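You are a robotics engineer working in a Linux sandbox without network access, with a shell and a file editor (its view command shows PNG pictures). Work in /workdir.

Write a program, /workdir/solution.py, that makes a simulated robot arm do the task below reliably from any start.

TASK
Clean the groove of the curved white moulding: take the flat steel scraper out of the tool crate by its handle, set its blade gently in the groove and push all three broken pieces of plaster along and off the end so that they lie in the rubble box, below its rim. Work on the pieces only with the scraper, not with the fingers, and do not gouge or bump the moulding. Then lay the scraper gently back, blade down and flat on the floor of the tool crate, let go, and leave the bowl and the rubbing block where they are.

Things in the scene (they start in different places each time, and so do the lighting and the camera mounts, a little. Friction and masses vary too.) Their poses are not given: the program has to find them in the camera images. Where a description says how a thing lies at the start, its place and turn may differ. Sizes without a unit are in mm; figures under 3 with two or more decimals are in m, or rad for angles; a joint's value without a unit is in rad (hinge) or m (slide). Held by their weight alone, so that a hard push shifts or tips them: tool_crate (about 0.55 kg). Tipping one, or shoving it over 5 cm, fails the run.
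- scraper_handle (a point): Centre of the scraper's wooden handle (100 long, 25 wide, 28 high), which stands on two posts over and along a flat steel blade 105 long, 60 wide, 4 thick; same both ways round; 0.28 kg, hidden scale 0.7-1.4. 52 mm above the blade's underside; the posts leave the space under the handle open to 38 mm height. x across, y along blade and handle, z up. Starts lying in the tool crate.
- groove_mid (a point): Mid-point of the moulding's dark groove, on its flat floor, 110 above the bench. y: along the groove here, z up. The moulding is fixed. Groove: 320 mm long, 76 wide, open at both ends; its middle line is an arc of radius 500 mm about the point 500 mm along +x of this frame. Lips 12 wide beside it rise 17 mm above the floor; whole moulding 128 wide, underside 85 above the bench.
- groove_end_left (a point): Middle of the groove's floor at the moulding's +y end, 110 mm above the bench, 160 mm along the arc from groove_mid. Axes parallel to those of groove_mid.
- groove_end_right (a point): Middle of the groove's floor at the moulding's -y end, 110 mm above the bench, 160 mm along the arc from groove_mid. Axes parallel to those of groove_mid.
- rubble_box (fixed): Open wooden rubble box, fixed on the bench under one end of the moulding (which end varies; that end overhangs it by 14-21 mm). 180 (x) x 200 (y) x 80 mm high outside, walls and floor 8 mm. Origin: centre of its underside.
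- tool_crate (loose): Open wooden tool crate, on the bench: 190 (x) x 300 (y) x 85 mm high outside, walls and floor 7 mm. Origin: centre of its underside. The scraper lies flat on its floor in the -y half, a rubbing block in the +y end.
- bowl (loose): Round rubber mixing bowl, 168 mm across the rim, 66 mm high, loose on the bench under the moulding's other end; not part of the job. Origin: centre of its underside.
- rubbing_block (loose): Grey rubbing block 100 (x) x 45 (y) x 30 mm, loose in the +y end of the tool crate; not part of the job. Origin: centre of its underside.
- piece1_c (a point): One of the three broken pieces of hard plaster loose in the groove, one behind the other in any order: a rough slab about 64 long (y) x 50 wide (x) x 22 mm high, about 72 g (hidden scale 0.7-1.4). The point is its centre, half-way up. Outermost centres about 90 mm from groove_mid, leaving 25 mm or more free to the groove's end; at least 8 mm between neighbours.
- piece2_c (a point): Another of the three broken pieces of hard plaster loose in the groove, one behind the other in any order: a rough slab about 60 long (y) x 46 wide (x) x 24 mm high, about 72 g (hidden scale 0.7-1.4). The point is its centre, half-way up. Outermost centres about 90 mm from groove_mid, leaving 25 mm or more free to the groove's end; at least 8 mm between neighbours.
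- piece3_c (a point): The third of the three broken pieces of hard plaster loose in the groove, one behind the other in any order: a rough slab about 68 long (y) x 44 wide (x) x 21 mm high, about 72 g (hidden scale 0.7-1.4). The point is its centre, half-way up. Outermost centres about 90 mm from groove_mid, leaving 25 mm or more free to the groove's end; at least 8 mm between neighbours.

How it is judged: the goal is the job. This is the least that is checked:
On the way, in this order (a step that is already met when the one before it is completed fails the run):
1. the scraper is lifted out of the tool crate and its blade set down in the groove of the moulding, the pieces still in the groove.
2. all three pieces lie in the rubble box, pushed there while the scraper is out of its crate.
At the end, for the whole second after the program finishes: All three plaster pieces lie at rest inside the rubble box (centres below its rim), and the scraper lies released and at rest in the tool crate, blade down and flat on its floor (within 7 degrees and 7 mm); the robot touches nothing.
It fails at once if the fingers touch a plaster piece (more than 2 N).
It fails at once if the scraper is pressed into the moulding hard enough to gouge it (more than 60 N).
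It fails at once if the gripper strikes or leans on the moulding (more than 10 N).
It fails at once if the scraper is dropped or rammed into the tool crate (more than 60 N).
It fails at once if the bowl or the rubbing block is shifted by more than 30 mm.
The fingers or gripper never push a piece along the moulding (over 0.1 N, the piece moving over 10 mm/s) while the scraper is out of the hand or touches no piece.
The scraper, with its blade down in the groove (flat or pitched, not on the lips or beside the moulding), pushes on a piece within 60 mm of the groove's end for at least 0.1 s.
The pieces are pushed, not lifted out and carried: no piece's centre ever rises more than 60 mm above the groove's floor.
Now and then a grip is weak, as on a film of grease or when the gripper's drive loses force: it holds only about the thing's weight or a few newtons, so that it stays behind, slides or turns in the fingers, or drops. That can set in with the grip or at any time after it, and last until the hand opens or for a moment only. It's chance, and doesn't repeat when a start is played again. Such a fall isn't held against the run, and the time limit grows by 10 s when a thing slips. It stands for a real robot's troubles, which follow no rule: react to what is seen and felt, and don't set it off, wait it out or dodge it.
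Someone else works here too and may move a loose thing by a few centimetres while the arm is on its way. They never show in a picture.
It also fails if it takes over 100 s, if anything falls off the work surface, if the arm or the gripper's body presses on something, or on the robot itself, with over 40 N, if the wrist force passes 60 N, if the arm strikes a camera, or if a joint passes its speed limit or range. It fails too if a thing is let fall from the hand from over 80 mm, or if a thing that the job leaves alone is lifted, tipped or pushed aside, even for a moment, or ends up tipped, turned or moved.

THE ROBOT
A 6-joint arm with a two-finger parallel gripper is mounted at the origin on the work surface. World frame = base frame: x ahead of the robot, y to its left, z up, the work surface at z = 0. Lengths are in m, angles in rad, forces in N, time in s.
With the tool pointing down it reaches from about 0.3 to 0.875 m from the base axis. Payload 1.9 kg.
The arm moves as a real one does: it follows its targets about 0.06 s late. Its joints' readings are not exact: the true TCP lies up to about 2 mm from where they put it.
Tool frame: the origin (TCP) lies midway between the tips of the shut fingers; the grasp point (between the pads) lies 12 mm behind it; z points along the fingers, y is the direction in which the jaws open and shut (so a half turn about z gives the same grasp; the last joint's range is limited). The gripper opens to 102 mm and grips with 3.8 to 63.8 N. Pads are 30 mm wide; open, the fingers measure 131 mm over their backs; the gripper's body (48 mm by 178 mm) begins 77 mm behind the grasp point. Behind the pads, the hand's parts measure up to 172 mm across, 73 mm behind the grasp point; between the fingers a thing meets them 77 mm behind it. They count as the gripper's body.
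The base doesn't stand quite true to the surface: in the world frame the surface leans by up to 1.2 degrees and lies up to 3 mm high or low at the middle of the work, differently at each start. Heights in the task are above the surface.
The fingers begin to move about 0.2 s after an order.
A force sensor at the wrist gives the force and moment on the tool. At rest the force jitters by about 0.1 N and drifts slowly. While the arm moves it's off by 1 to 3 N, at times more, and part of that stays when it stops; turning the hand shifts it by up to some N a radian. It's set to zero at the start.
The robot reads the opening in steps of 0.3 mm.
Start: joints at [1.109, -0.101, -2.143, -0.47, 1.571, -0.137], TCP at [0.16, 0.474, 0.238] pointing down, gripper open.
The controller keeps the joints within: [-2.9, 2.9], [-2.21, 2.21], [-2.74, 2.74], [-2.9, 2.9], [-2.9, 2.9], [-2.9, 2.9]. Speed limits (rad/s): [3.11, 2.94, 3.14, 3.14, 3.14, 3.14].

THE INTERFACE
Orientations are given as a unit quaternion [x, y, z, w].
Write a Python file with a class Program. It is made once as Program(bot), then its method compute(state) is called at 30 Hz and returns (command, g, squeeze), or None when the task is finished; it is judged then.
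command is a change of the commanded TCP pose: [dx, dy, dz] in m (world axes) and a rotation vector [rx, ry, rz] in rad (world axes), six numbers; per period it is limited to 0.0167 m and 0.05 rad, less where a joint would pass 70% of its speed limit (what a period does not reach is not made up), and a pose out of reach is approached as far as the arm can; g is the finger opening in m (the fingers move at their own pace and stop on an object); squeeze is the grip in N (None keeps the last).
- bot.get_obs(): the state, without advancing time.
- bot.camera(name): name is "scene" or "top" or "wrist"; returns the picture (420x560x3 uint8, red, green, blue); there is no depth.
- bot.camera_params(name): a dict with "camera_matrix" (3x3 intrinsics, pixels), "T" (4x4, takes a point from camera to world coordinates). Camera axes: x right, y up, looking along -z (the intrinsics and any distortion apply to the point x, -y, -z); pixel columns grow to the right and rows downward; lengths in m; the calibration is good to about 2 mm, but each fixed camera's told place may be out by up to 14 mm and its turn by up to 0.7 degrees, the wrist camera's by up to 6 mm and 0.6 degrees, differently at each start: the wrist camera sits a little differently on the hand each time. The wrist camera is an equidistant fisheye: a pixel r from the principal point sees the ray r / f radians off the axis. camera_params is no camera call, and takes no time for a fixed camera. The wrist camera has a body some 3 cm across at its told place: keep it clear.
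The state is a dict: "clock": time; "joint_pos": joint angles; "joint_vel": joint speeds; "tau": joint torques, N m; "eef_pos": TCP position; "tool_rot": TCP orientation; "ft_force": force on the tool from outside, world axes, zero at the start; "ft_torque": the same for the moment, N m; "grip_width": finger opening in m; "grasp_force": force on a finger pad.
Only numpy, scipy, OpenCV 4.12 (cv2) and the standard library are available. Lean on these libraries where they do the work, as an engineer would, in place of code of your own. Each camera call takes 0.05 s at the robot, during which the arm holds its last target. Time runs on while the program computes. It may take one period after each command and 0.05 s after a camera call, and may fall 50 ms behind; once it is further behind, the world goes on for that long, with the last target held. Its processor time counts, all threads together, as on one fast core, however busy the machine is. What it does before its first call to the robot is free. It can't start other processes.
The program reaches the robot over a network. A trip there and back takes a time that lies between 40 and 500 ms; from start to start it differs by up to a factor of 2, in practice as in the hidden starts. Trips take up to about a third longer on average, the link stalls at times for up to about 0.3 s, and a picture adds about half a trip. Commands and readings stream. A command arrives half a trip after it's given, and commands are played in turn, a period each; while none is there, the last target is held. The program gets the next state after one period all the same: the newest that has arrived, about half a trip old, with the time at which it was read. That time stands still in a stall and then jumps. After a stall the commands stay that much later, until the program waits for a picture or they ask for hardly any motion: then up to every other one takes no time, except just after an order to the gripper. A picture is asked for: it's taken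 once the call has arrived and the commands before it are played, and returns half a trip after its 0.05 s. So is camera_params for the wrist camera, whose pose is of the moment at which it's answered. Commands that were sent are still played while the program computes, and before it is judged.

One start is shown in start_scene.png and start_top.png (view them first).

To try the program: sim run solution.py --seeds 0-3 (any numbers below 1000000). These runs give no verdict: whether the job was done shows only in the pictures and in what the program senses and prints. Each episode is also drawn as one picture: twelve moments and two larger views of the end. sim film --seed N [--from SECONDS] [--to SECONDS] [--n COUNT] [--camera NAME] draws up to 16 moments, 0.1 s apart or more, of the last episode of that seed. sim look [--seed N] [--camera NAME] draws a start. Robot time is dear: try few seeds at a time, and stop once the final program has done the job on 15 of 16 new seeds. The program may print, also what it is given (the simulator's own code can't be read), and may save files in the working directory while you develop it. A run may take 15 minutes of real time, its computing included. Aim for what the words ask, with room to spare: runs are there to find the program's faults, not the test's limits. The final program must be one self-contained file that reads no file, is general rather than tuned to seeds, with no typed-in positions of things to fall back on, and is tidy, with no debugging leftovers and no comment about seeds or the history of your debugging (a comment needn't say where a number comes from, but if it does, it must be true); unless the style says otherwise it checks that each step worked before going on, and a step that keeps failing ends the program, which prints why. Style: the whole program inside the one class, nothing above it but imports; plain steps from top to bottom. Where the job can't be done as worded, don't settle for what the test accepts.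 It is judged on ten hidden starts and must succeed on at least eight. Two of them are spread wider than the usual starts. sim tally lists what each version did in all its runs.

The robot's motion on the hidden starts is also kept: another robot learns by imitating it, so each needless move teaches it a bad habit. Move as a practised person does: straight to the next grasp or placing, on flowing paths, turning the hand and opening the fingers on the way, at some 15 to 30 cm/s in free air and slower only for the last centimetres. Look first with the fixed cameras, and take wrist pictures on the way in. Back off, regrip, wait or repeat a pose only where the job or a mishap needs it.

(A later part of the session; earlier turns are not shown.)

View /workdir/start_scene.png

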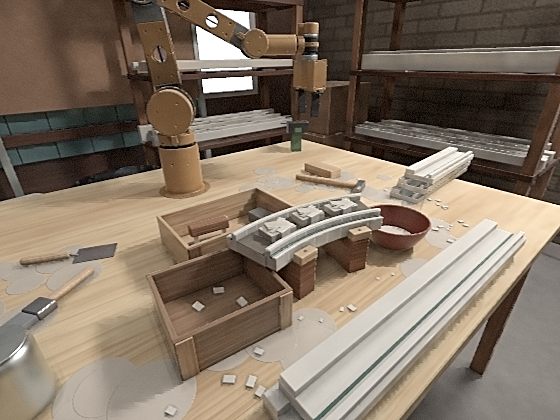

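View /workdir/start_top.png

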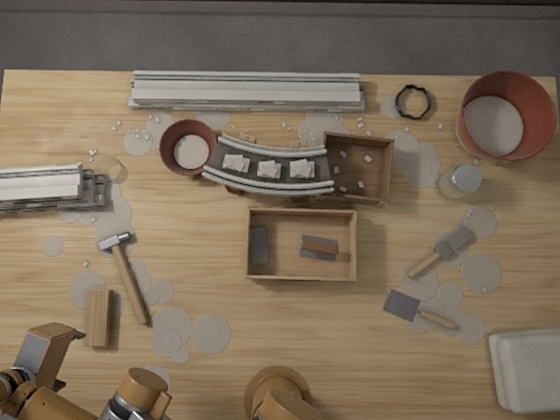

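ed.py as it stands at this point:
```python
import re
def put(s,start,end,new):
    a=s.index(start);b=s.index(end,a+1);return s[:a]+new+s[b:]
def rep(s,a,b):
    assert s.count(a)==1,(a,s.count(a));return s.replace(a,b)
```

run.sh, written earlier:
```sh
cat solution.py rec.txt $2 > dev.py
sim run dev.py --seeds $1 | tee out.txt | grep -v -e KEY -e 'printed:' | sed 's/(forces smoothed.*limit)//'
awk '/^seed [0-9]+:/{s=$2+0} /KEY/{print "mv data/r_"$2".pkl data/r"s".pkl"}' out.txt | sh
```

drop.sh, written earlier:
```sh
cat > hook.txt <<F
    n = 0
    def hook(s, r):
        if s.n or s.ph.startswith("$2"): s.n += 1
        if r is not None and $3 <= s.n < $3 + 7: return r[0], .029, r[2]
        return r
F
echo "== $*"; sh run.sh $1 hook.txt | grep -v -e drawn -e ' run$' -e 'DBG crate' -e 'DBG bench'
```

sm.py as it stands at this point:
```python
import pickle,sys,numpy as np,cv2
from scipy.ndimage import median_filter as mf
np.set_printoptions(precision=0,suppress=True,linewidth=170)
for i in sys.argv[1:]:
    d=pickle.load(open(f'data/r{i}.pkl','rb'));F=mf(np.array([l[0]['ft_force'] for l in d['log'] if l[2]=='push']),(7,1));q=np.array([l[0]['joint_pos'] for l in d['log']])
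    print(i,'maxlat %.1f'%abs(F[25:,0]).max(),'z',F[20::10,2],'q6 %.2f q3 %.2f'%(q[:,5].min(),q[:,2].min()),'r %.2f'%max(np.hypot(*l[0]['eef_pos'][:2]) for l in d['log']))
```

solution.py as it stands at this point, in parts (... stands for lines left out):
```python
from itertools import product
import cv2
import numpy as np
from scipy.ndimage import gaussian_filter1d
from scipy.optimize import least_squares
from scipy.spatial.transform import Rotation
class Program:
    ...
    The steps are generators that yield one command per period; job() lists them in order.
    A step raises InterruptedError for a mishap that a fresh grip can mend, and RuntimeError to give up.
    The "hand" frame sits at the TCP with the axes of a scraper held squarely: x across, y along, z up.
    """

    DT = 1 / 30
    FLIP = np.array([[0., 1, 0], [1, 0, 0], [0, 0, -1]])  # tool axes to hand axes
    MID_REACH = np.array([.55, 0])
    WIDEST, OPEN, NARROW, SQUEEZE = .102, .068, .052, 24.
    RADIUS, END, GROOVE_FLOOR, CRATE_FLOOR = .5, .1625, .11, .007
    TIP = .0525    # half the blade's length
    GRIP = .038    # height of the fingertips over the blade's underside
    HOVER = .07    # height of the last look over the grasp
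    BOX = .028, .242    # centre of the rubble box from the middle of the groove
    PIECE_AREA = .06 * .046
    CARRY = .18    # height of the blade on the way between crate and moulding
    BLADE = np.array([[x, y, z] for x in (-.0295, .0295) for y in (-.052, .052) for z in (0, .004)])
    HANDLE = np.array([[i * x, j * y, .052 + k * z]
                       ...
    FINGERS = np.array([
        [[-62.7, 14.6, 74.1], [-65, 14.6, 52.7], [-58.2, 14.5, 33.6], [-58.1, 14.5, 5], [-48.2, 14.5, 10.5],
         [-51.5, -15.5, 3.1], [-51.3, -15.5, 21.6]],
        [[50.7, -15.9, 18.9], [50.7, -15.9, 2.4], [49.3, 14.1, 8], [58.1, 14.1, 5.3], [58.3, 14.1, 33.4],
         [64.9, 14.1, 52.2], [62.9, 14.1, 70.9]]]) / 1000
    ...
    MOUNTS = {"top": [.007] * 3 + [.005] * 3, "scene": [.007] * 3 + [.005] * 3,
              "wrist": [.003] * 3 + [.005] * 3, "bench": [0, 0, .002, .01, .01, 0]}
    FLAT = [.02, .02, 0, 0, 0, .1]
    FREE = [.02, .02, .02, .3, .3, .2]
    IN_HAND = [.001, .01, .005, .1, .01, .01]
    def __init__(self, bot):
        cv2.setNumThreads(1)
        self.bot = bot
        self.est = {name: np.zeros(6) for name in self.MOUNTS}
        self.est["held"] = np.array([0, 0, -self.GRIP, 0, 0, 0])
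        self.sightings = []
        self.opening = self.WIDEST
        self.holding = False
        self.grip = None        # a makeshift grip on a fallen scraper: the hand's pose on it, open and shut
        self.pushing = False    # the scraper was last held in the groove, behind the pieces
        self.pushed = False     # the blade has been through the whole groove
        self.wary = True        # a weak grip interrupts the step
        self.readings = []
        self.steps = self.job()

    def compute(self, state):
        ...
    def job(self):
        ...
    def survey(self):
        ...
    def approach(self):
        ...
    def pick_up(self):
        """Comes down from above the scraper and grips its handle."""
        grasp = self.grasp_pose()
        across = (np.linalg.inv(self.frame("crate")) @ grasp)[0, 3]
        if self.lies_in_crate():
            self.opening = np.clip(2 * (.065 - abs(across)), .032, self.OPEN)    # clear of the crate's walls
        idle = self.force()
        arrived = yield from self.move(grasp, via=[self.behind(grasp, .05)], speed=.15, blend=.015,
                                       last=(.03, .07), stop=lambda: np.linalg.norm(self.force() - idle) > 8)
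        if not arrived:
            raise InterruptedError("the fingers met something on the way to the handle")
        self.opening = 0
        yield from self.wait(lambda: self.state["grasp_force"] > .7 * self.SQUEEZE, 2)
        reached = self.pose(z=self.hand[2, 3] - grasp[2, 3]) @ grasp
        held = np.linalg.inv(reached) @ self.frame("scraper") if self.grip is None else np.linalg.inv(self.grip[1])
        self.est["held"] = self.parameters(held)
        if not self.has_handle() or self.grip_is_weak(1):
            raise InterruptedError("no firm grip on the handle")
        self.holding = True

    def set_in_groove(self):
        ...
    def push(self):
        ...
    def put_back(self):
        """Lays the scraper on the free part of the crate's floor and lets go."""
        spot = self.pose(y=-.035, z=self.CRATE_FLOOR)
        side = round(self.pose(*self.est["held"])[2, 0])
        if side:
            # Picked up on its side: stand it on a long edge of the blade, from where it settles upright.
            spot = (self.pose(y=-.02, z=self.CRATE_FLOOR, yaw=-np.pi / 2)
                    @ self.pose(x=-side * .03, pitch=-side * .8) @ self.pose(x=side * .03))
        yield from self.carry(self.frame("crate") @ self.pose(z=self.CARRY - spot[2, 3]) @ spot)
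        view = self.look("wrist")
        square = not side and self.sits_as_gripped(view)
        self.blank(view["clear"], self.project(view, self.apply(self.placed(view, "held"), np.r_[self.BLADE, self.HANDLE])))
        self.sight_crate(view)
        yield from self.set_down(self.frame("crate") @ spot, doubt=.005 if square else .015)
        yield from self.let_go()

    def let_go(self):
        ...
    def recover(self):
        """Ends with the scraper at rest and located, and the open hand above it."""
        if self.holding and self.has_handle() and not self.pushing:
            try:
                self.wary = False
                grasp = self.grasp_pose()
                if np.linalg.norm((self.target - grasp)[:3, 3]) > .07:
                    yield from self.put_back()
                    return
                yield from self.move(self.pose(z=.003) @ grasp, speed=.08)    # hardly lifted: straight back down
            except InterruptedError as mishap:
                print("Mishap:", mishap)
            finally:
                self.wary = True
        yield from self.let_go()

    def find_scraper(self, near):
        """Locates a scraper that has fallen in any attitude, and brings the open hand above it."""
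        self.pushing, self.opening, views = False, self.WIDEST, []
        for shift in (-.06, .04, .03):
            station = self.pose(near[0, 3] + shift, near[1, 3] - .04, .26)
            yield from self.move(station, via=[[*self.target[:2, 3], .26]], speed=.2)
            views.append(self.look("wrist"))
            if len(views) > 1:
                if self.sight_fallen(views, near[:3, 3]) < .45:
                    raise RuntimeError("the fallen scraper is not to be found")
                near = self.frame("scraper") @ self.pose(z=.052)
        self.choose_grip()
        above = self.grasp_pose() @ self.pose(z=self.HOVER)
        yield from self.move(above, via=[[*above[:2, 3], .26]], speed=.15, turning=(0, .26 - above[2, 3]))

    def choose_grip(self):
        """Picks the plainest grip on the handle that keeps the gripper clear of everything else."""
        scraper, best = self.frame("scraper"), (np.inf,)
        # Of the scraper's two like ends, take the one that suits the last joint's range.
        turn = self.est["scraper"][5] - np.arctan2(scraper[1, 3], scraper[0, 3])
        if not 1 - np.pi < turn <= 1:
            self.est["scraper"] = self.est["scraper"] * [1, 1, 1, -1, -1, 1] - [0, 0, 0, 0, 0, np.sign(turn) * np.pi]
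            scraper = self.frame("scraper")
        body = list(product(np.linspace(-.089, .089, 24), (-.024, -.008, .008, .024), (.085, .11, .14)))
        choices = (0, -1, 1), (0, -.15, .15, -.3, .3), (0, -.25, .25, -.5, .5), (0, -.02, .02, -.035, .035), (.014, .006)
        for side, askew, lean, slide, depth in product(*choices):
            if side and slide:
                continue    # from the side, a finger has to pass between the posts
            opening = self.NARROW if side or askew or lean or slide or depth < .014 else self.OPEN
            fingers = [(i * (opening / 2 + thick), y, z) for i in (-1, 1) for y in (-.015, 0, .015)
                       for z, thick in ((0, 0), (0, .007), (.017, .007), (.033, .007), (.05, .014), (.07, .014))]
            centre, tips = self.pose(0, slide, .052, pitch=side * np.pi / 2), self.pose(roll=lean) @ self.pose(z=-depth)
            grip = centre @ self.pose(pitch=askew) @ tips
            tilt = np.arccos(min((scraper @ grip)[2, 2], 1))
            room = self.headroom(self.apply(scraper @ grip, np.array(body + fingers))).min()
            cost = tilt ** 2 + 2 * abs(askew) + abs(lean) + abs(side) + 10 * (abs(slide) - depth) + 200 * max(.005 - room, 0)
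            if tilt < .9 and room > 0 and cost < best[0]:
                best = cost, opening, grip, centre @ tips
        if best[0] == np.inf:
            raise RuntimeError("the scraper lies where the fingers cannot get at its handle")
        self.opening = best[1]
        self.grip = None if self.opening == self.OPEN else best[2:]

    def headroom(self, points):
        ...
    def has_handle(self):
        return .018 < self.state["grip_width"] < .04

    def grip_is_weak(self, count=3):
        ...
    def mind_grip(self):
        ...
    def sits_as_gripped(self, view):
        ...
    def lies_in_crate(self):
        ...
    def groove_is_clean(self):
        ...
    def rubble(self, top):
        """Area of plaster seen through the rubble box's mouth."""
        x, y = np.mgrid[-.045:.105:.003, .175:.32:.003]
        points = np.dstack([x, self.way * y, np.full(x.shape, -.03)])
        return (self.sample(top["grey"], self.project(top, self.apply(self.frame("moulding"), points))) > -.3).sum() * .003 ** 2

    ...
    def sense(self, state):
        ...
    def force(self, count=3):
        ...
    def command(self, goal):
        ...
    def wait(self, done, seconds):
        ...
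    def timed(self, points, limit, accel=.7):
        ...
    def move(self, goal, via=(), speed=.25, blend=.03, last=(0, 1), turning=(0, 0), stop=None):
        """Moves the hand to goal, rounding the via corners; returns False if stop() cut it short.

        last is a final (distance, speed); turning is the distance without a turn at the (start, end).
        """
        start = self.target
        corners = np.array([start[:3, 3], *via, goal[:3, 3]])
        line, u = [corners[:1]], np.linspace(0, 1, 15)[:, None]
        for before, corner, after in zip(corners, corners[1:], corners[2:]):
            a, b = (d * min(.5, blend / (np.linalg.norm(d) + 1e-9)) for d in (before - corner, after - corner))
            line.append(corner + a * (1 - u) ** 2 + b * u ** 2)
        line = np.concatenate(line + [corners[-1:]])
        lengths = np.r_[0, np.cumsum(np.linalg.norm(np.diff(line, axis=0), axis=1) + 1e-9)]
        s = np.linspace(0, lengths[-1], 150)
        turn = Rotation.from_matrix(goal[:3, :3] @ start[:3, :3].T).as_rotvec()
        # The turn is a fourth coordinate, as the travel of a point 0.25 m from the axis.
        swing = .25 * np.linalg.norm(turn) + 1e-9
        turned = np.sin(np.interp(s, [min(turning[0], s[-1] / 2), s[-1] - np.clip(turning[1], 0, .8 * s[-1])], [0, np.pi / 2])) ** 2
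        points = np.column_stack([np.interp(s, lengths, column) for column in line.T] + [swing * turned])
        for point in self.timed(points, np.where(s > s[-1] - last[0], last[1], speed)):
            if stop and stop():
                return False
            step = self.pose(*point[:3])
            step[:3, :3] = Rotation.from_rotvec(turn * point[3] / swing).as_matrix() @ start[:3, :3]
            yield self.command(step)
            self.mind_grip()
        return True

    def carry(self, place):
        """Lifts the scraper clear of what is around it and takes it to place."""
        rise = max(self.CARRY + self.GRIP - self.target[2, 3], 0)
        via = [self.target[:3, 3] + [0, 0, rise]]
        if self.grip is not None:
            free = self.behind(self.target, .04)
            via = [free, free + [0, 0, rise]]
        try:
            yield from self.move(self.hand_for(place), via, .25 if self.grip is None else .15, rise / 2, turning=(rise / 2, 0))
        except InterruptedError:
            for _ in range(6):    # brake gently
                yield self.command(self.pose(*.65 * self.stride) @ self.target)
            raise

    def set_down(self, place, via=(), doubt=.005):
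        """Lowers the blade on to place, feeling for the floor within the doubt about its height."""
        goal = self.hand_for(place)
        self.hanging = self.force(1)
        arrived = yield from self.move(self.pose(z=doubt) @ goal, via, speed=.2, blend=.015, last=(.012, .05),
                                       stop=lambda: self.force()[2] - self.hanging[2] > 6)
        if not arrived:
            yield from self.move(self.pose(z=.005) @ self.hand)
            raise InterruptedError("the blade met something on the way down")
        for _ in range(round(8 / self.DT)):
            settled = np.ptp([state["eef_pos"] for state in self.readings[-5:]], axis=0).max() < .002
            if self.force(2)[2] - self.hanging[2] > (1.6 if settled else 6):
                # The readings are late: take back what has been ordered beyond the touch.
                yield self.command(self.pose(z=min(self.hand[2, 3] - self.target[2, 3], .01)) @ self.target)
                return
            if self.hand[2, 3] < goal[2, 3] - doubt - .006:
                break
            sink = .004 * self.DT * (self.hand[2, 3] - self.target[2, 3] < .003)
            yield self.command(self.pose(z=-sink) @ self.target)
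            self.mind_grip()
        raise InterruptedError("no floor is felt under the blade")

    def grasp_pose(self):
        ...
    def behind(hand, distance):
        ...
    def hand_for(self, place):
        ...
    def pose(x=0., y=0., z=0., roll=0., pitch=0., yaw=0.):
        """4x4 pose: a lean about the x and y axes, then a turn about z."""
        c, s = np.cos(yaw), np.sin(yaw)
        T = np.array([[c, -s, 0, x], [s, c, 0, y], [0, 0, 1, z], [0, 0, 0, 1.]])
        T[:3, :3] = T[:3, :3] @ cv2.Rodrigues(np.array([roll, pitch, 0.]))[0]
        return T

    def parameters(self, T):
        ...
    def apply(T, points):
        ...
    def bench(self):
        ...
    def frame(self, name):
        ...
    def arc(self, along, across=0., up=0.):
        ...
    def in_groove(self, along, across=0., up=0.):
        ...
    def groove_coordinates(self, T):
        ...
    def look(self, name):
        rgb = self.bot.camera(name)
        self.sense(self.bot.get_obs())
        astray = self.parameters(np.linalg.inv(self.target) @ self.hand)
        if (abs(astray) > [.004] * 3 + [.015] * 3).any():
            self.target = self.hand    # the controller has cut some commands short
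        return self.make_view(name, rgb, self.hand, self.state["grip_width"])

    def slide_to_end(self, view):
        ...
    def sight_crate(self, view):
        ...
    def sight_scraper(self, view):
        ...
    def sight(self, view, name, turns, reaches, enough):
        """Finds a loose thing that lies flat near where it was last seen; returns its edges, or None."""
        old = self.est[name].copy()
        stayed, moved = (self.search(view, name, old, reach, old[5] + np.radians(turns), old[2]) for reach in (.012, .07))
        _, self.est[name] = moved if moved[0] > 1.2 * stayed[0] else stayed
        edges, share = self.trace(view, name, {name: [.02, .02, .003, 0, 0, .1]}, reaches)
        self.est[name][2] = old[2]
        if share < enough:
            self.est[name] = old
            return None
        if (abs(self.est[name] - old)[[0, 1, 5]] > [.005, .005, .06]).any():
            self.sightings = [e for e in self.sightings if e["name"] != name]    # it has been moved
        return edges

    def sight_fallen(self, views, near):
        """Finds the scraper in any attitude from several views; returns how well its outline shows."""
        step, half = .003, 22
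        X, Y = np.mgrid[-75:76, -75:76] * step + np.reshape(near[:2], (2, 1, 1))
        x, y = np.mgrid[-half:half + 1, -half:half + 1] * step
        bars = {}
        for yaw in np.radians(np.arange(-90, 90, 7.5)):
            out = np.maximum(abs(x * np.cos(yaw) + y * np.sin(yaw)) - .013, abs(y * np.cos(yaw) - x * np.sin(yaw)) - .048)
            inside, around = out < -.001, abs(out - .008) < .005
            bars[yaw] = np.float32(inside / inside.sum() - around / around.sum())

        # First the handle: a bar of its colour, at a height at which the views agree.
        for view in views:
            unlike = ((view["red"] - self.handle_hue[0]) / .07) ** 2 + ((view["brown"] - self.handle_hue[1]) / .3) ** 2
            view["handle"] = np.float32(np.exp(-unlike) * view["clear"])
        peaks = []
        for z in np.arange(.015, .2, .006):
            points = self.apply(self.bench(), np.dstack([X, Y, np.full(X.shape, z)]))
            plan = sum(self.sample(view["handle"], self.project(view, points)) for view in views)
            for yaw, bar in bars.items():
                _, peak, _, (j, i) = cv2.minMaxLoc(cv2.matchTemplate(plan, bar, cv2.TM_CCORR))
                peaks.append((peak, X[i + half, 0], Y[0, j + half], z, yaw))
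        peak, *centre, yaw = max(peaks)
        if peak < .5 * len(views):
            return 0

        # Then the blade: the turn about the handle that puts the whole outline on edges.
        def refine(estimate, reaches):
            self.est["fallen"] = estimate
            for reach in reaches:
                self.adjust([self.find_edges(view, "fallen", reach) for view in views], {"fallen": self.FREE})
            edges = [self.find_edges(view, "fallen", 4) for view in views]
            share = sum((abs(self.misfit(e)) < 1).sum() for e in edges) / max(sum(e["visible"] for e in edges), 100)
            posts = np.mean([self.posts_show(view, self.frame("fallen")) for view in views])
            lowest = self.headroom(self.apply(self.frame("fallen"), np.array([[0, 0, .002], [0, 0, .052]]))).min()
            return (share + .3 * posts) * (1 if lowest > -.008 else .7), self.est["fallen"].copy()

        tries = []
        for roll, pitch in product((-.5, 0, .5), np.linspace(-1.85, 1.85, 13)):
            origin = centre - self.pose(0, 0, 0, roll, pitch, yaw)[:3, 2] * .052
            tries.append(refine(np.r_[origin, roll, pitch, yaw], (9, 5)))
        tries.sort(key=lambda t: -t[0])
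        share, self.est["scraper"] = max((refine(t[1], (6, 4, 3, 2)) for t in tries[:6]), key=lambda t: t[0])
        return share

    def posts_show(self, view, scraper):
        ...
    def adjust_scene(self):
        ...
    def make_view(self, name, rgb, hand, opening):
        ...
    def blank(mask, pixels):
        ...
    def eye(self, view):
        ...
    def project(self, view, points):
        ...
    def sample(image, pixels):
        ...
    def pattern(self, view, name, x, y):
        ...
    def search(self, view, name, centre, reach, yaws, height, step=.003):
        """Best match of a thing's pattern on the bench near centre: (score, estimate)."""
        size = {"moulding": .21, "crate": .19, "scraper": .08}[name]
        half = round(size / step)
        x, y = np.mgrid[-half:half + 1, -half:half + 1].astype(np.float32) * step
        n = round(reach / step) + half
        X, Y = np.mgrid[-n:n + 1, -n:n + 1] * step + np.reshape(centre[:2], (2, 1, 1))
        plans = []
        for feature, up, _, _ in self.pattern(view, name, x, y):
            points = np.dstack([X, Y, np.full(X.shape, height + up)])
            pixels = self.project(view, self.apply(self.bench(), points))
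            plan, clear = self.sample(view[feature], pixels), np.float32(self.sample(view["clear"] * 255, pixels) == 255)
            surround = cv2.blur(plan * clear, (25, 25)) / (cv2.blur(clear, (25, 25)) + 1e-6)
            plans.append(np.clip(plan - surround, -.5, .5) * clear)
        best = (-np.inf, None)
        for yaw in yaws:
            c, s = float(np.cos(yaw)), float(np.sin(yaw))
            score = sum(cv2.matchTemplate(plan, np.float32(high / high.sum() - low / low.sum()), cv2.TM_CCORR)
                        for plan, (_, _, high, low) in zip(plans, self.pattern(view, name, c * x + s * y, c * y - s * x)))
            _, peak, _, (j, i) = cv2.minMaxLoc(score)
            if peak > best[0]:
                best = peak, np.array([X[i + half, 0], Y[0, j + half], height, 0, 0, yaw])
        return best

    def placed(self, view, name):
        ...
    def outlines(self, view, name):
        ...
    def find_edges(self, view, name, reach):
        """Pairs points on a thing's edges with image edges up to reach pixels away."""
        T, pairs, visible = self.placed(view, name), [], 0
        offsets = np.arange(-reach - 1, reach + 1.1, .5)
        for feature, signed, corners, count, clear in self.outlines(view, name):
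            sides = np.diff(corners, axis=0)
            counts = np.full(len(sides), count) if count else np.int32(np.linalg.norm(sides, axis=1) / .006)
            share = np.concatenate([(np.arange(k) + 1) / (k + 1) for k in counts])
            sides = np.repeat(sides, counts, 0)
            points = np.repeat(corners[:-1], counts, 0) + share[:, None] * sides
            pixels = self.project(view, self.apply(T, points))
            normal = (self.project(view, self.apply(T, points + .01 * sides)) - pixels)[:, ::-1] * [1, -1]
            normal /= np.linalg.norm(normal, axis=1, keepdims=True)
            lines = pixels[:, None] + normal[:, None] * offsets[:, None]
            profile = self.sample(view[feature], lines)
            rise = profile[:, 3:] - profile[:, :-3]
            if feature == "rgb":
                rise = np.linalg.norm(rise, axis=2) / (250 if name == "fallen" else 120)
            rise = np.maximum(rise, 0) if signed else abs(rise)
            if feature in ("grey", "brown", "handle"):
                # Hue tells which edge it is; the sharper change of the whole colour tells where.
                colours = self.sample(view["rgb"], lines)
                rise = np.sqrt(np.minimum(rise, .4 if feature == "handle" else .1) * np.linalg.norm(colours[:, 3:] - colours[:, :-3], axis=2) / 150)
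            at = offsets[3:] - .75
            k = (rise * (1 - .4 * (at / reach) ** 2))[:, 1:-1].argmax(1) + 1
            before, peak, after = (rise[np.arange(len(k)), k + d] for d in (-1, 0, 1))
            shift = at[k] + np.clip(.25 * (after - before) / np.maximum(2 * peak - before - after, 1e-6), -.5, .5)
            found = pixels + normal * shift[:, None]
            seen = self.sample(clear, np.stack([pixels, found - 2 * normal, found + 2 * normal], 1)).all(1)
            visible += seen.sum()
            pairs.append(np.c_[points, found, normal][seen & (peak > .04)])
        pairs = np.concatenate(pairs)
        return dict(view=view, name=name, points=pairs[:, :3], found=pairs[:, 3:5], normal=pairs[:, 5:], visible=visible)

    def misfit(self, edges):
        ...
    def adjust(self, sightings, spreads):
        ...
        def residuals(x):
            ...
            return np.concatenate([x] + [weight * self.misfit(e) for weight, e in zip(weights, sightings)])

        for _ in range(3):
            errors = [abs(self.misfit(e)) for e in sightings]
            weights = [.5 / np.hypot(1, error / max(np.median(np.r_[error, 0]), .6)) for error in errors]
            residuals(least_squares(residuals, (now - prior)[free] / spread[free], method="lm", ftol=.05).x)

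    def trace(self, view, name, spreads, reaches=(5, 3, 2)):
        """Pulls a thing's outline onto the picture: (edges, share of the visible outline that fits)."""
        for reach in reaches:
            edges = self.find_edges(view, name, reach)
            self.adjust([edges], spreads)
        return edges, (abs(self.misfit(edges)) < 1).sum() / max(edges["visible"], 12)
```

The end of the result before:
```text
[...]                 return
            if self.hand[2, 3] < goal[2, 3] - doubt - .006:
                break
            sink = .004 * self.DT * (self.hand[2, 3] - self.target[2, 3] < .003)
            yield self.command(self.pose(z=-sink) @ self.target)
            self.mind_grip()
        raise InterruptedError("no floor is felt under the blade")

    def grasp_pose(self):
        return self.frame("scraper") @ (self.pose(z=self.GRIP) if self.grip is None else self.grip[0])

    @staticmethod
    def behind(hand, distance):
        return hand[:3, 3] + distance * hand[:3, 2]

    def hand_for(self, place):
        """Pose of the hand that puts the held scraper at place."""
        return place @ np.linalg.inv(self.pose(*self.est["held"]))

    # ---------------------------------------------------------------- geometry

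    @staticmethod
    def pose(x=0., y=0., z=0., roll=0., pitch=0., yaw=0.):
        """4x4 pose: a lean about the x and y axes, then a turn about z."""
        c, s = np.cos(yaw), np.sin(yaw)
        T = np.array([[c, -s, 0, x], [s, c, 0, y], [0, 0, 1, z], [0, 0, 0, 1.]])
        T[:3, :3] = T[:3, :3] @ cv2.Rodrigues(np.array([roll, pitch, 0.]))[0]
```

```bash
cd /workdir; python3 - <<'E'
import pickle,numpy as np
A=[]
for i in [*range(20,28),*range(30,38)]:
    e=pickle.load(open(f'data/r{i}.pkl','rb'))
    for p in e['pics']:
        if p['t']>3:
            l=[l for l in e['log'] if l[0]['clock']<p['t']][-2];A.append(np.linalg.norm(l[1][:3,3]-p['hand'][:3,3]))
print(len(A),np.sort(A)[-4:])
from ed import *
s=open('solution.py').read()
s=put(s,'        if self.holding and self.has_handle() and not self.pushing:','    def find_scraper','''        if self.holding and self.has_handle() and not self.pushing:
            grasp = self.grasp_pose()
            hardly_lifted = self.wary and (abs(self.target - grasp)[:3, 3] < [.01, .01, .07]).all()
            self.wary = False
            try:
                if not hardly_lifted:
                    yield from self.put_back()
                    return
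                yield from self.move(self.pose(z=.003) @ grasp, speed=.08)
            except InterruptedError as mishap:
                print("Mishap:", mishap)
        yield from self.let_go()

''')
s=rep(s,'        self.holding = True\n','        self.holding = self.wary = True\n')
s=rep(s,'        spot = self.pose(y=-.035','        self.wary = False\n        spot = self.pose(y=-.035')
s=rep(s,'# a weak grip interrupts the step','# a weak grip interrupts the work, but not the way back to the crate')
s=rep(s,'''            self.target = self.hand    # the controller has cut some commands short
''','''            if abs(self.state["joint_vel"]).max() < .08:
                self.target = self.hand    # the controller has cut some commands short
            else:
                self.hand = self.target    # the reading is older than the picture
''')
s=rep(s,'''        self.blank(view["clear"], self.project(view, self.apply(self.placed(view, "held"), np.r_[self.BLADE, self.HANDLE])))
''','''        in_the_way = self.apply(self.placed(view, "held"), np.r_[self.BLADE, self.HANDLE])
        self.blank(view["clear"], self.project(view, in_the_way))
''')
s=put(s,'        choices = (0','            if side and slide','''        steps = np.array([0, -.5, .5, -1, 1])
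        for side, askew, lean, slide, depth in product((0, -1, 1), .3 * steps, .5 * steps, .036 * steps, (.014, .006)):
''')
s=rep(s,' - depth) + 200 * max(.005 - room, 0)',' - depth)\n            cost += 200 * max(.005 - room, 0)')
s=rep(s,'''        return (self.sample(top["grey"], self.project(top, self.apply(self.frame("moulding"), points))) > -.3).sum() * .003 ** 2''','''        grey = self.sample(top["grey"], self.project(top, self.apply(self.frame("moulding"), points)))
        return (grey > -.3).sum() * .003 ** 2''')
s=put(s,'        turned = np.sin','        points = np.column','''        span = min(turning[0], s[-1] / 2), s[-1] - np.clip(turning[1], 0, .8 * s[-1])
        turned = np.sin(np.interp(s, span, [0, np.pi / 2])) ** 2
''')
s=rep(s,'via = [self.target[:3, 3] + [0, 0, rise]]','via, speed = [self.target[:3, 3] + [0, 0, rise]], .25')
s=rep(s,'via = [free, free + [0, 0, rise]]','via, speed = [free, free + [0, 0, rise]], .15')
s=rep(s,'.25 if self.grip is None else .15, rise / 2','speed, blend=rise / 2')
s=rep(s,'''        stayed, moved = (self.search(view, name, old, reach, old[5] + np.radians(turns), old[2])''','''        yaws = old[5] + np.radians(turns)
        stayed, moved = (self.search(view, name, old, reach, yaws, old[2])''')
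s=put(s,'            out = np.maximum(abs(x * np.cos','            inside, around','''            c, s = np.cos(yaw), np.sin(yaw)
            out = np.maximum(abs(c * x + s * y) - .013, abs(c * y - s * x) - .048)
''')
s=put(s,'            plan, clear = self.sample','            surround','''            plan = self.sample(view[feature], pixels)
            clear = np.float32(self.sample(view["clear"] * 255, pixels) == 255)
''')
s=rep(s,'''            score = sum(cv2.match''','''            layers = self.pattern(view, name, c * x + s * y, c * y - s * x)
            score = sum(cv2.match''')
s=rep(s,'zip(plans, self.pattern(view, name, c * x + s * y, c * y - s * x)))','zip(plans, layers))')
s=put(s,'                rise = np.sqrt(np.minimum','            at = offsets','''                change = np.linalg.norm(colours[:, 3:] - colours[:, :-3], axis=2) / 150
                rise = np.sqrt(np.minimum(rise, .4 if feature == "handle" else .1) * change)
''')
s=rep(s,'normal=pairs[:, 5:], visible=visible)','normal=pairs[:, 5:],\n                    visible=visible)')
s=rep(s,'spreads, reaches=(5, 3, 2))','spreads, reaches)')
s=rep(s,'> .7 * self.SQUEEZE, 2)','> .7 * self.SQUEEZE, 3)')
s=rep(s,'    MID_REACH = np.array([.55, 0])','    MID_REACH = np.array([.55, 0])    # about the middle of the arm\'s reach')
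open('solution.py','w').write(s)
E
awk 'length>120{print FNR": "length}' solution.py
cat > hook.txt <<'E'
    n = 0; fits = 0
    def adjust_scene(s):
        Base.adjust_scene(s); s.fits += 1
        if s.fits == 1: s.est['scraper'] = s.est['scraper'] + [-.028, .03, 0, 0, 0, .2]
    def hook(s, r):
        if s.n or s.ph.startswith("push"): s.n += 1
        if r is not None and 45 <= s.n < 50: return r[0], .027, r[2]
        return r
    def grip_is_weak(s, count=3): return False
E
sh run.sh 40-41 hook.txt | grep -v drawn; sh drop.sh 15 put_back/carry 14; sh drop.sh 42 put_back/set_down 12
```

```text
97 [0.00198402 0.00200201 0.00215039 0.00218534]
seed 40: ran (30.2 s, 1.32 s of it while the program computed)
  peaks : {'wrist_N': 7.26, 'joint_speed': 0.35}
    Done: the groove is clean and the scraper is back in its crate.
seed 41: ran (31.67 s, 1.37 s of it while the program computed)
  peaks : {'wrist_N': 14.68, 'joint_speed': 0.34}
    Done: the groove is clean and the scraper is back in its crate.
2 run
== 15 put_back/carry 14
seed 15: ran (61.83 s, 8.52 s of it while the program computed)
  peaks : {'wrist_N': 5.95, 'joint_speed': 0.38}
    Mishap: the scraper has left the fingers
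    Done: the groove is clean and the scraper is back in its crate.
== 42 put_back/set_down 12
seed 42: stopped at 20.17 s: the force at the wrist passed 60 N (20.17 s, 0.72 s of it while the program computed)
  peaks : {'wrist_N': 61.41, 'joint_speed': 0.35}
    Mishap: the scraper has left the fingers
```

```bash
cd /workdir; sim film --seed 42 --from 18.9 --to 20.15 --n 12 --camera wrist
```

```text
picture: /workdir/pics/part_1_42.png
```

View /workdir/pics/part_1_42.png

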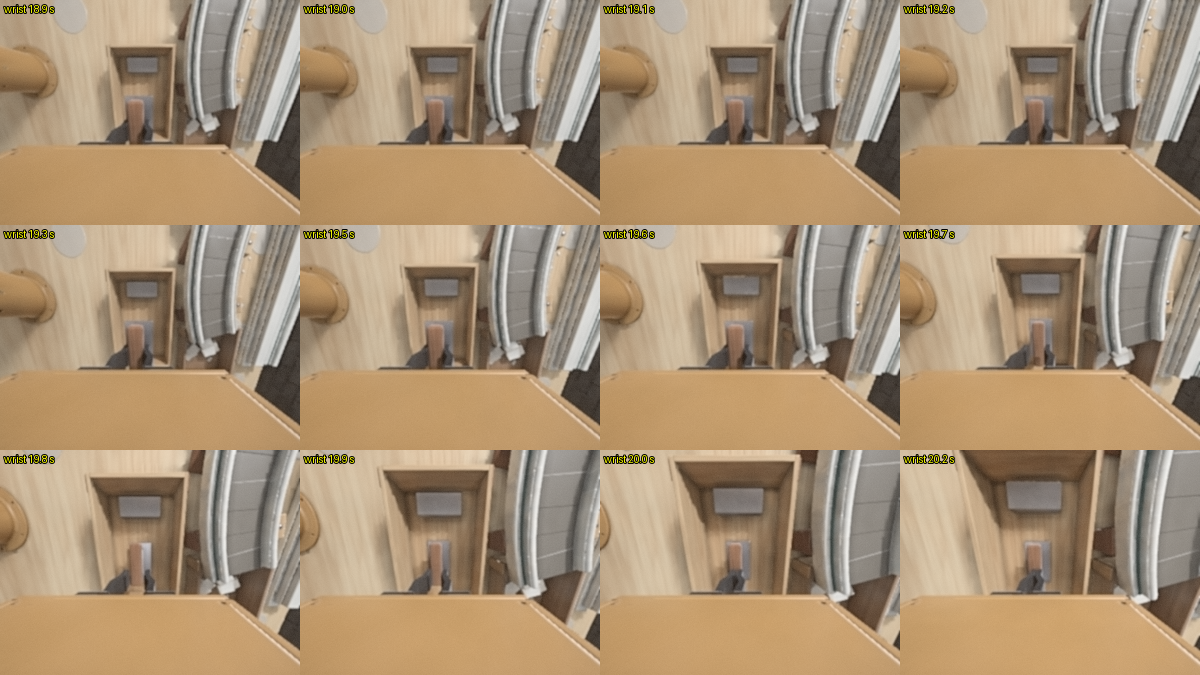

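```bash
cd /workdir; python3 - <<'E'
from ed import *
s=open('solution.py').read()
s=rep(s,'''        return .018 < self.state["grip_width"] < .04''','''        pressing = any(state["grasp_force"] > .5 for state in self.readings[-2:])
        return pressing and .018 < self.state["grip_width"] < .04''')
s=rep(s,'via, speed=.2, blend=.015','via, speed=.16, blend=.015')
open('solution.py','w').write(s)
E
sh drop.sh 42 put_back/set_down 12; sh drop.sh 43 push 50; sim run solution.py --seeds 100-107 | sed 's/(forces smoothed.*limit)//' | grep -v printed:
```

```text
== 42 put_back/set_down 12
seed 42: ran (22.52 s, 0.76 s of it while the program computed)
  peaks : {'wrist_N': 5.05, 'joint_speed': 0.35}
    Mishap: the scraper has left the fingers
    Done: the groove is clean and the scraper is back in its crate.
== 43 push 50
seed 43: ran (46.42 s, 4.48 s of it while the program computed)
  peaks : {'wrist_N': 12.8, 'joint_speed': 0.37}
    Mishap: the scraper has left the fingers
    Done: the groove is clean and the scraper is back in its crate.
seed 100: ran (27.17 s, 0.74 s of it while the program computed)
  peaks : {'wrist_N': 14.09, 'joint_speed': 0.37}
    Done: the groove is clean and the scraper is back in its crate.
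seed 101: ran (30.32 s, 0.83 s of it while the program computed)
  peaks : {'wrist_N': 11.39, 'joint_speed': 0.35}
    Mishap: the scraper has left the fingers
    Done: the groove is clean and the scraper is back in its crate.
seed 102: ran (29.08 s, 0.76 s of it while the program computed)
  peaks : {'wrist_N': 16.8, 'joint_speed': 0.36}
    Done: the groove is clean and the scraper is back in its crate.
seed 103: ran (27.45 s, 0.77 s of it while the program computed)
  peaks : {'wrist_N': 13.46, 'joint_speed': 0.36}
    Done: the groove is clean and the scraper is back in its crate.
seed 104: ran (29.6 s, 0.78 s of it while the program computed)
  peaks : {'wrist_N': 13.44, 'joint_speed': 0.37}
    Done: the groove is clean and the scraper is back in its crate.
seed 105: ran (29.38 s, 0.69 s of it while the program computed)
  peaks : {'wrist_N': 14.59, 'joint_speed': 0.36}
    Done: the groove is clean and the scraper is back in its crate.
seed 106: ran (34.88 s, 0.88 s of it while the program computed)
  peaks : {'wrist_N': 12.23, 'joint_speed': 0.35}
    Mishap: the grip has gone weak
    Mishap: the grip has gone weak
    Mishap: the scraper has left the fingers
    Done: the groove is clean and the scraper is back in its crate.
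seed 107: ran (27.77 s, 0.79 s of it while the program computed)
  peaks : {'wrist_N': 13.39, 'joint_speed': 0.35}
    Done: the groove is clean and the scraper is back in its crate.
seed 100 drawn, picture: /workdir/pics/film_77_100.png
seed 101 drawn, picture: /workdir/pics/film_77_101.png
seed 102 drawn, picture: /workdir/pics/film_77_102.png
seed 103 drawn, picture: /workdir/pics/film_77_103.png
seed 104 drawn, picture: /workdir/pics/film_77_104.png
seed 105 drawn, picture: /workdir/pics/film_77_105.png
seed 106 drawn, picture: /workdir/pics/film_77_106.png
seed 107 drawn, picture: /workdir/pics/film_77_107.png
8 run
```

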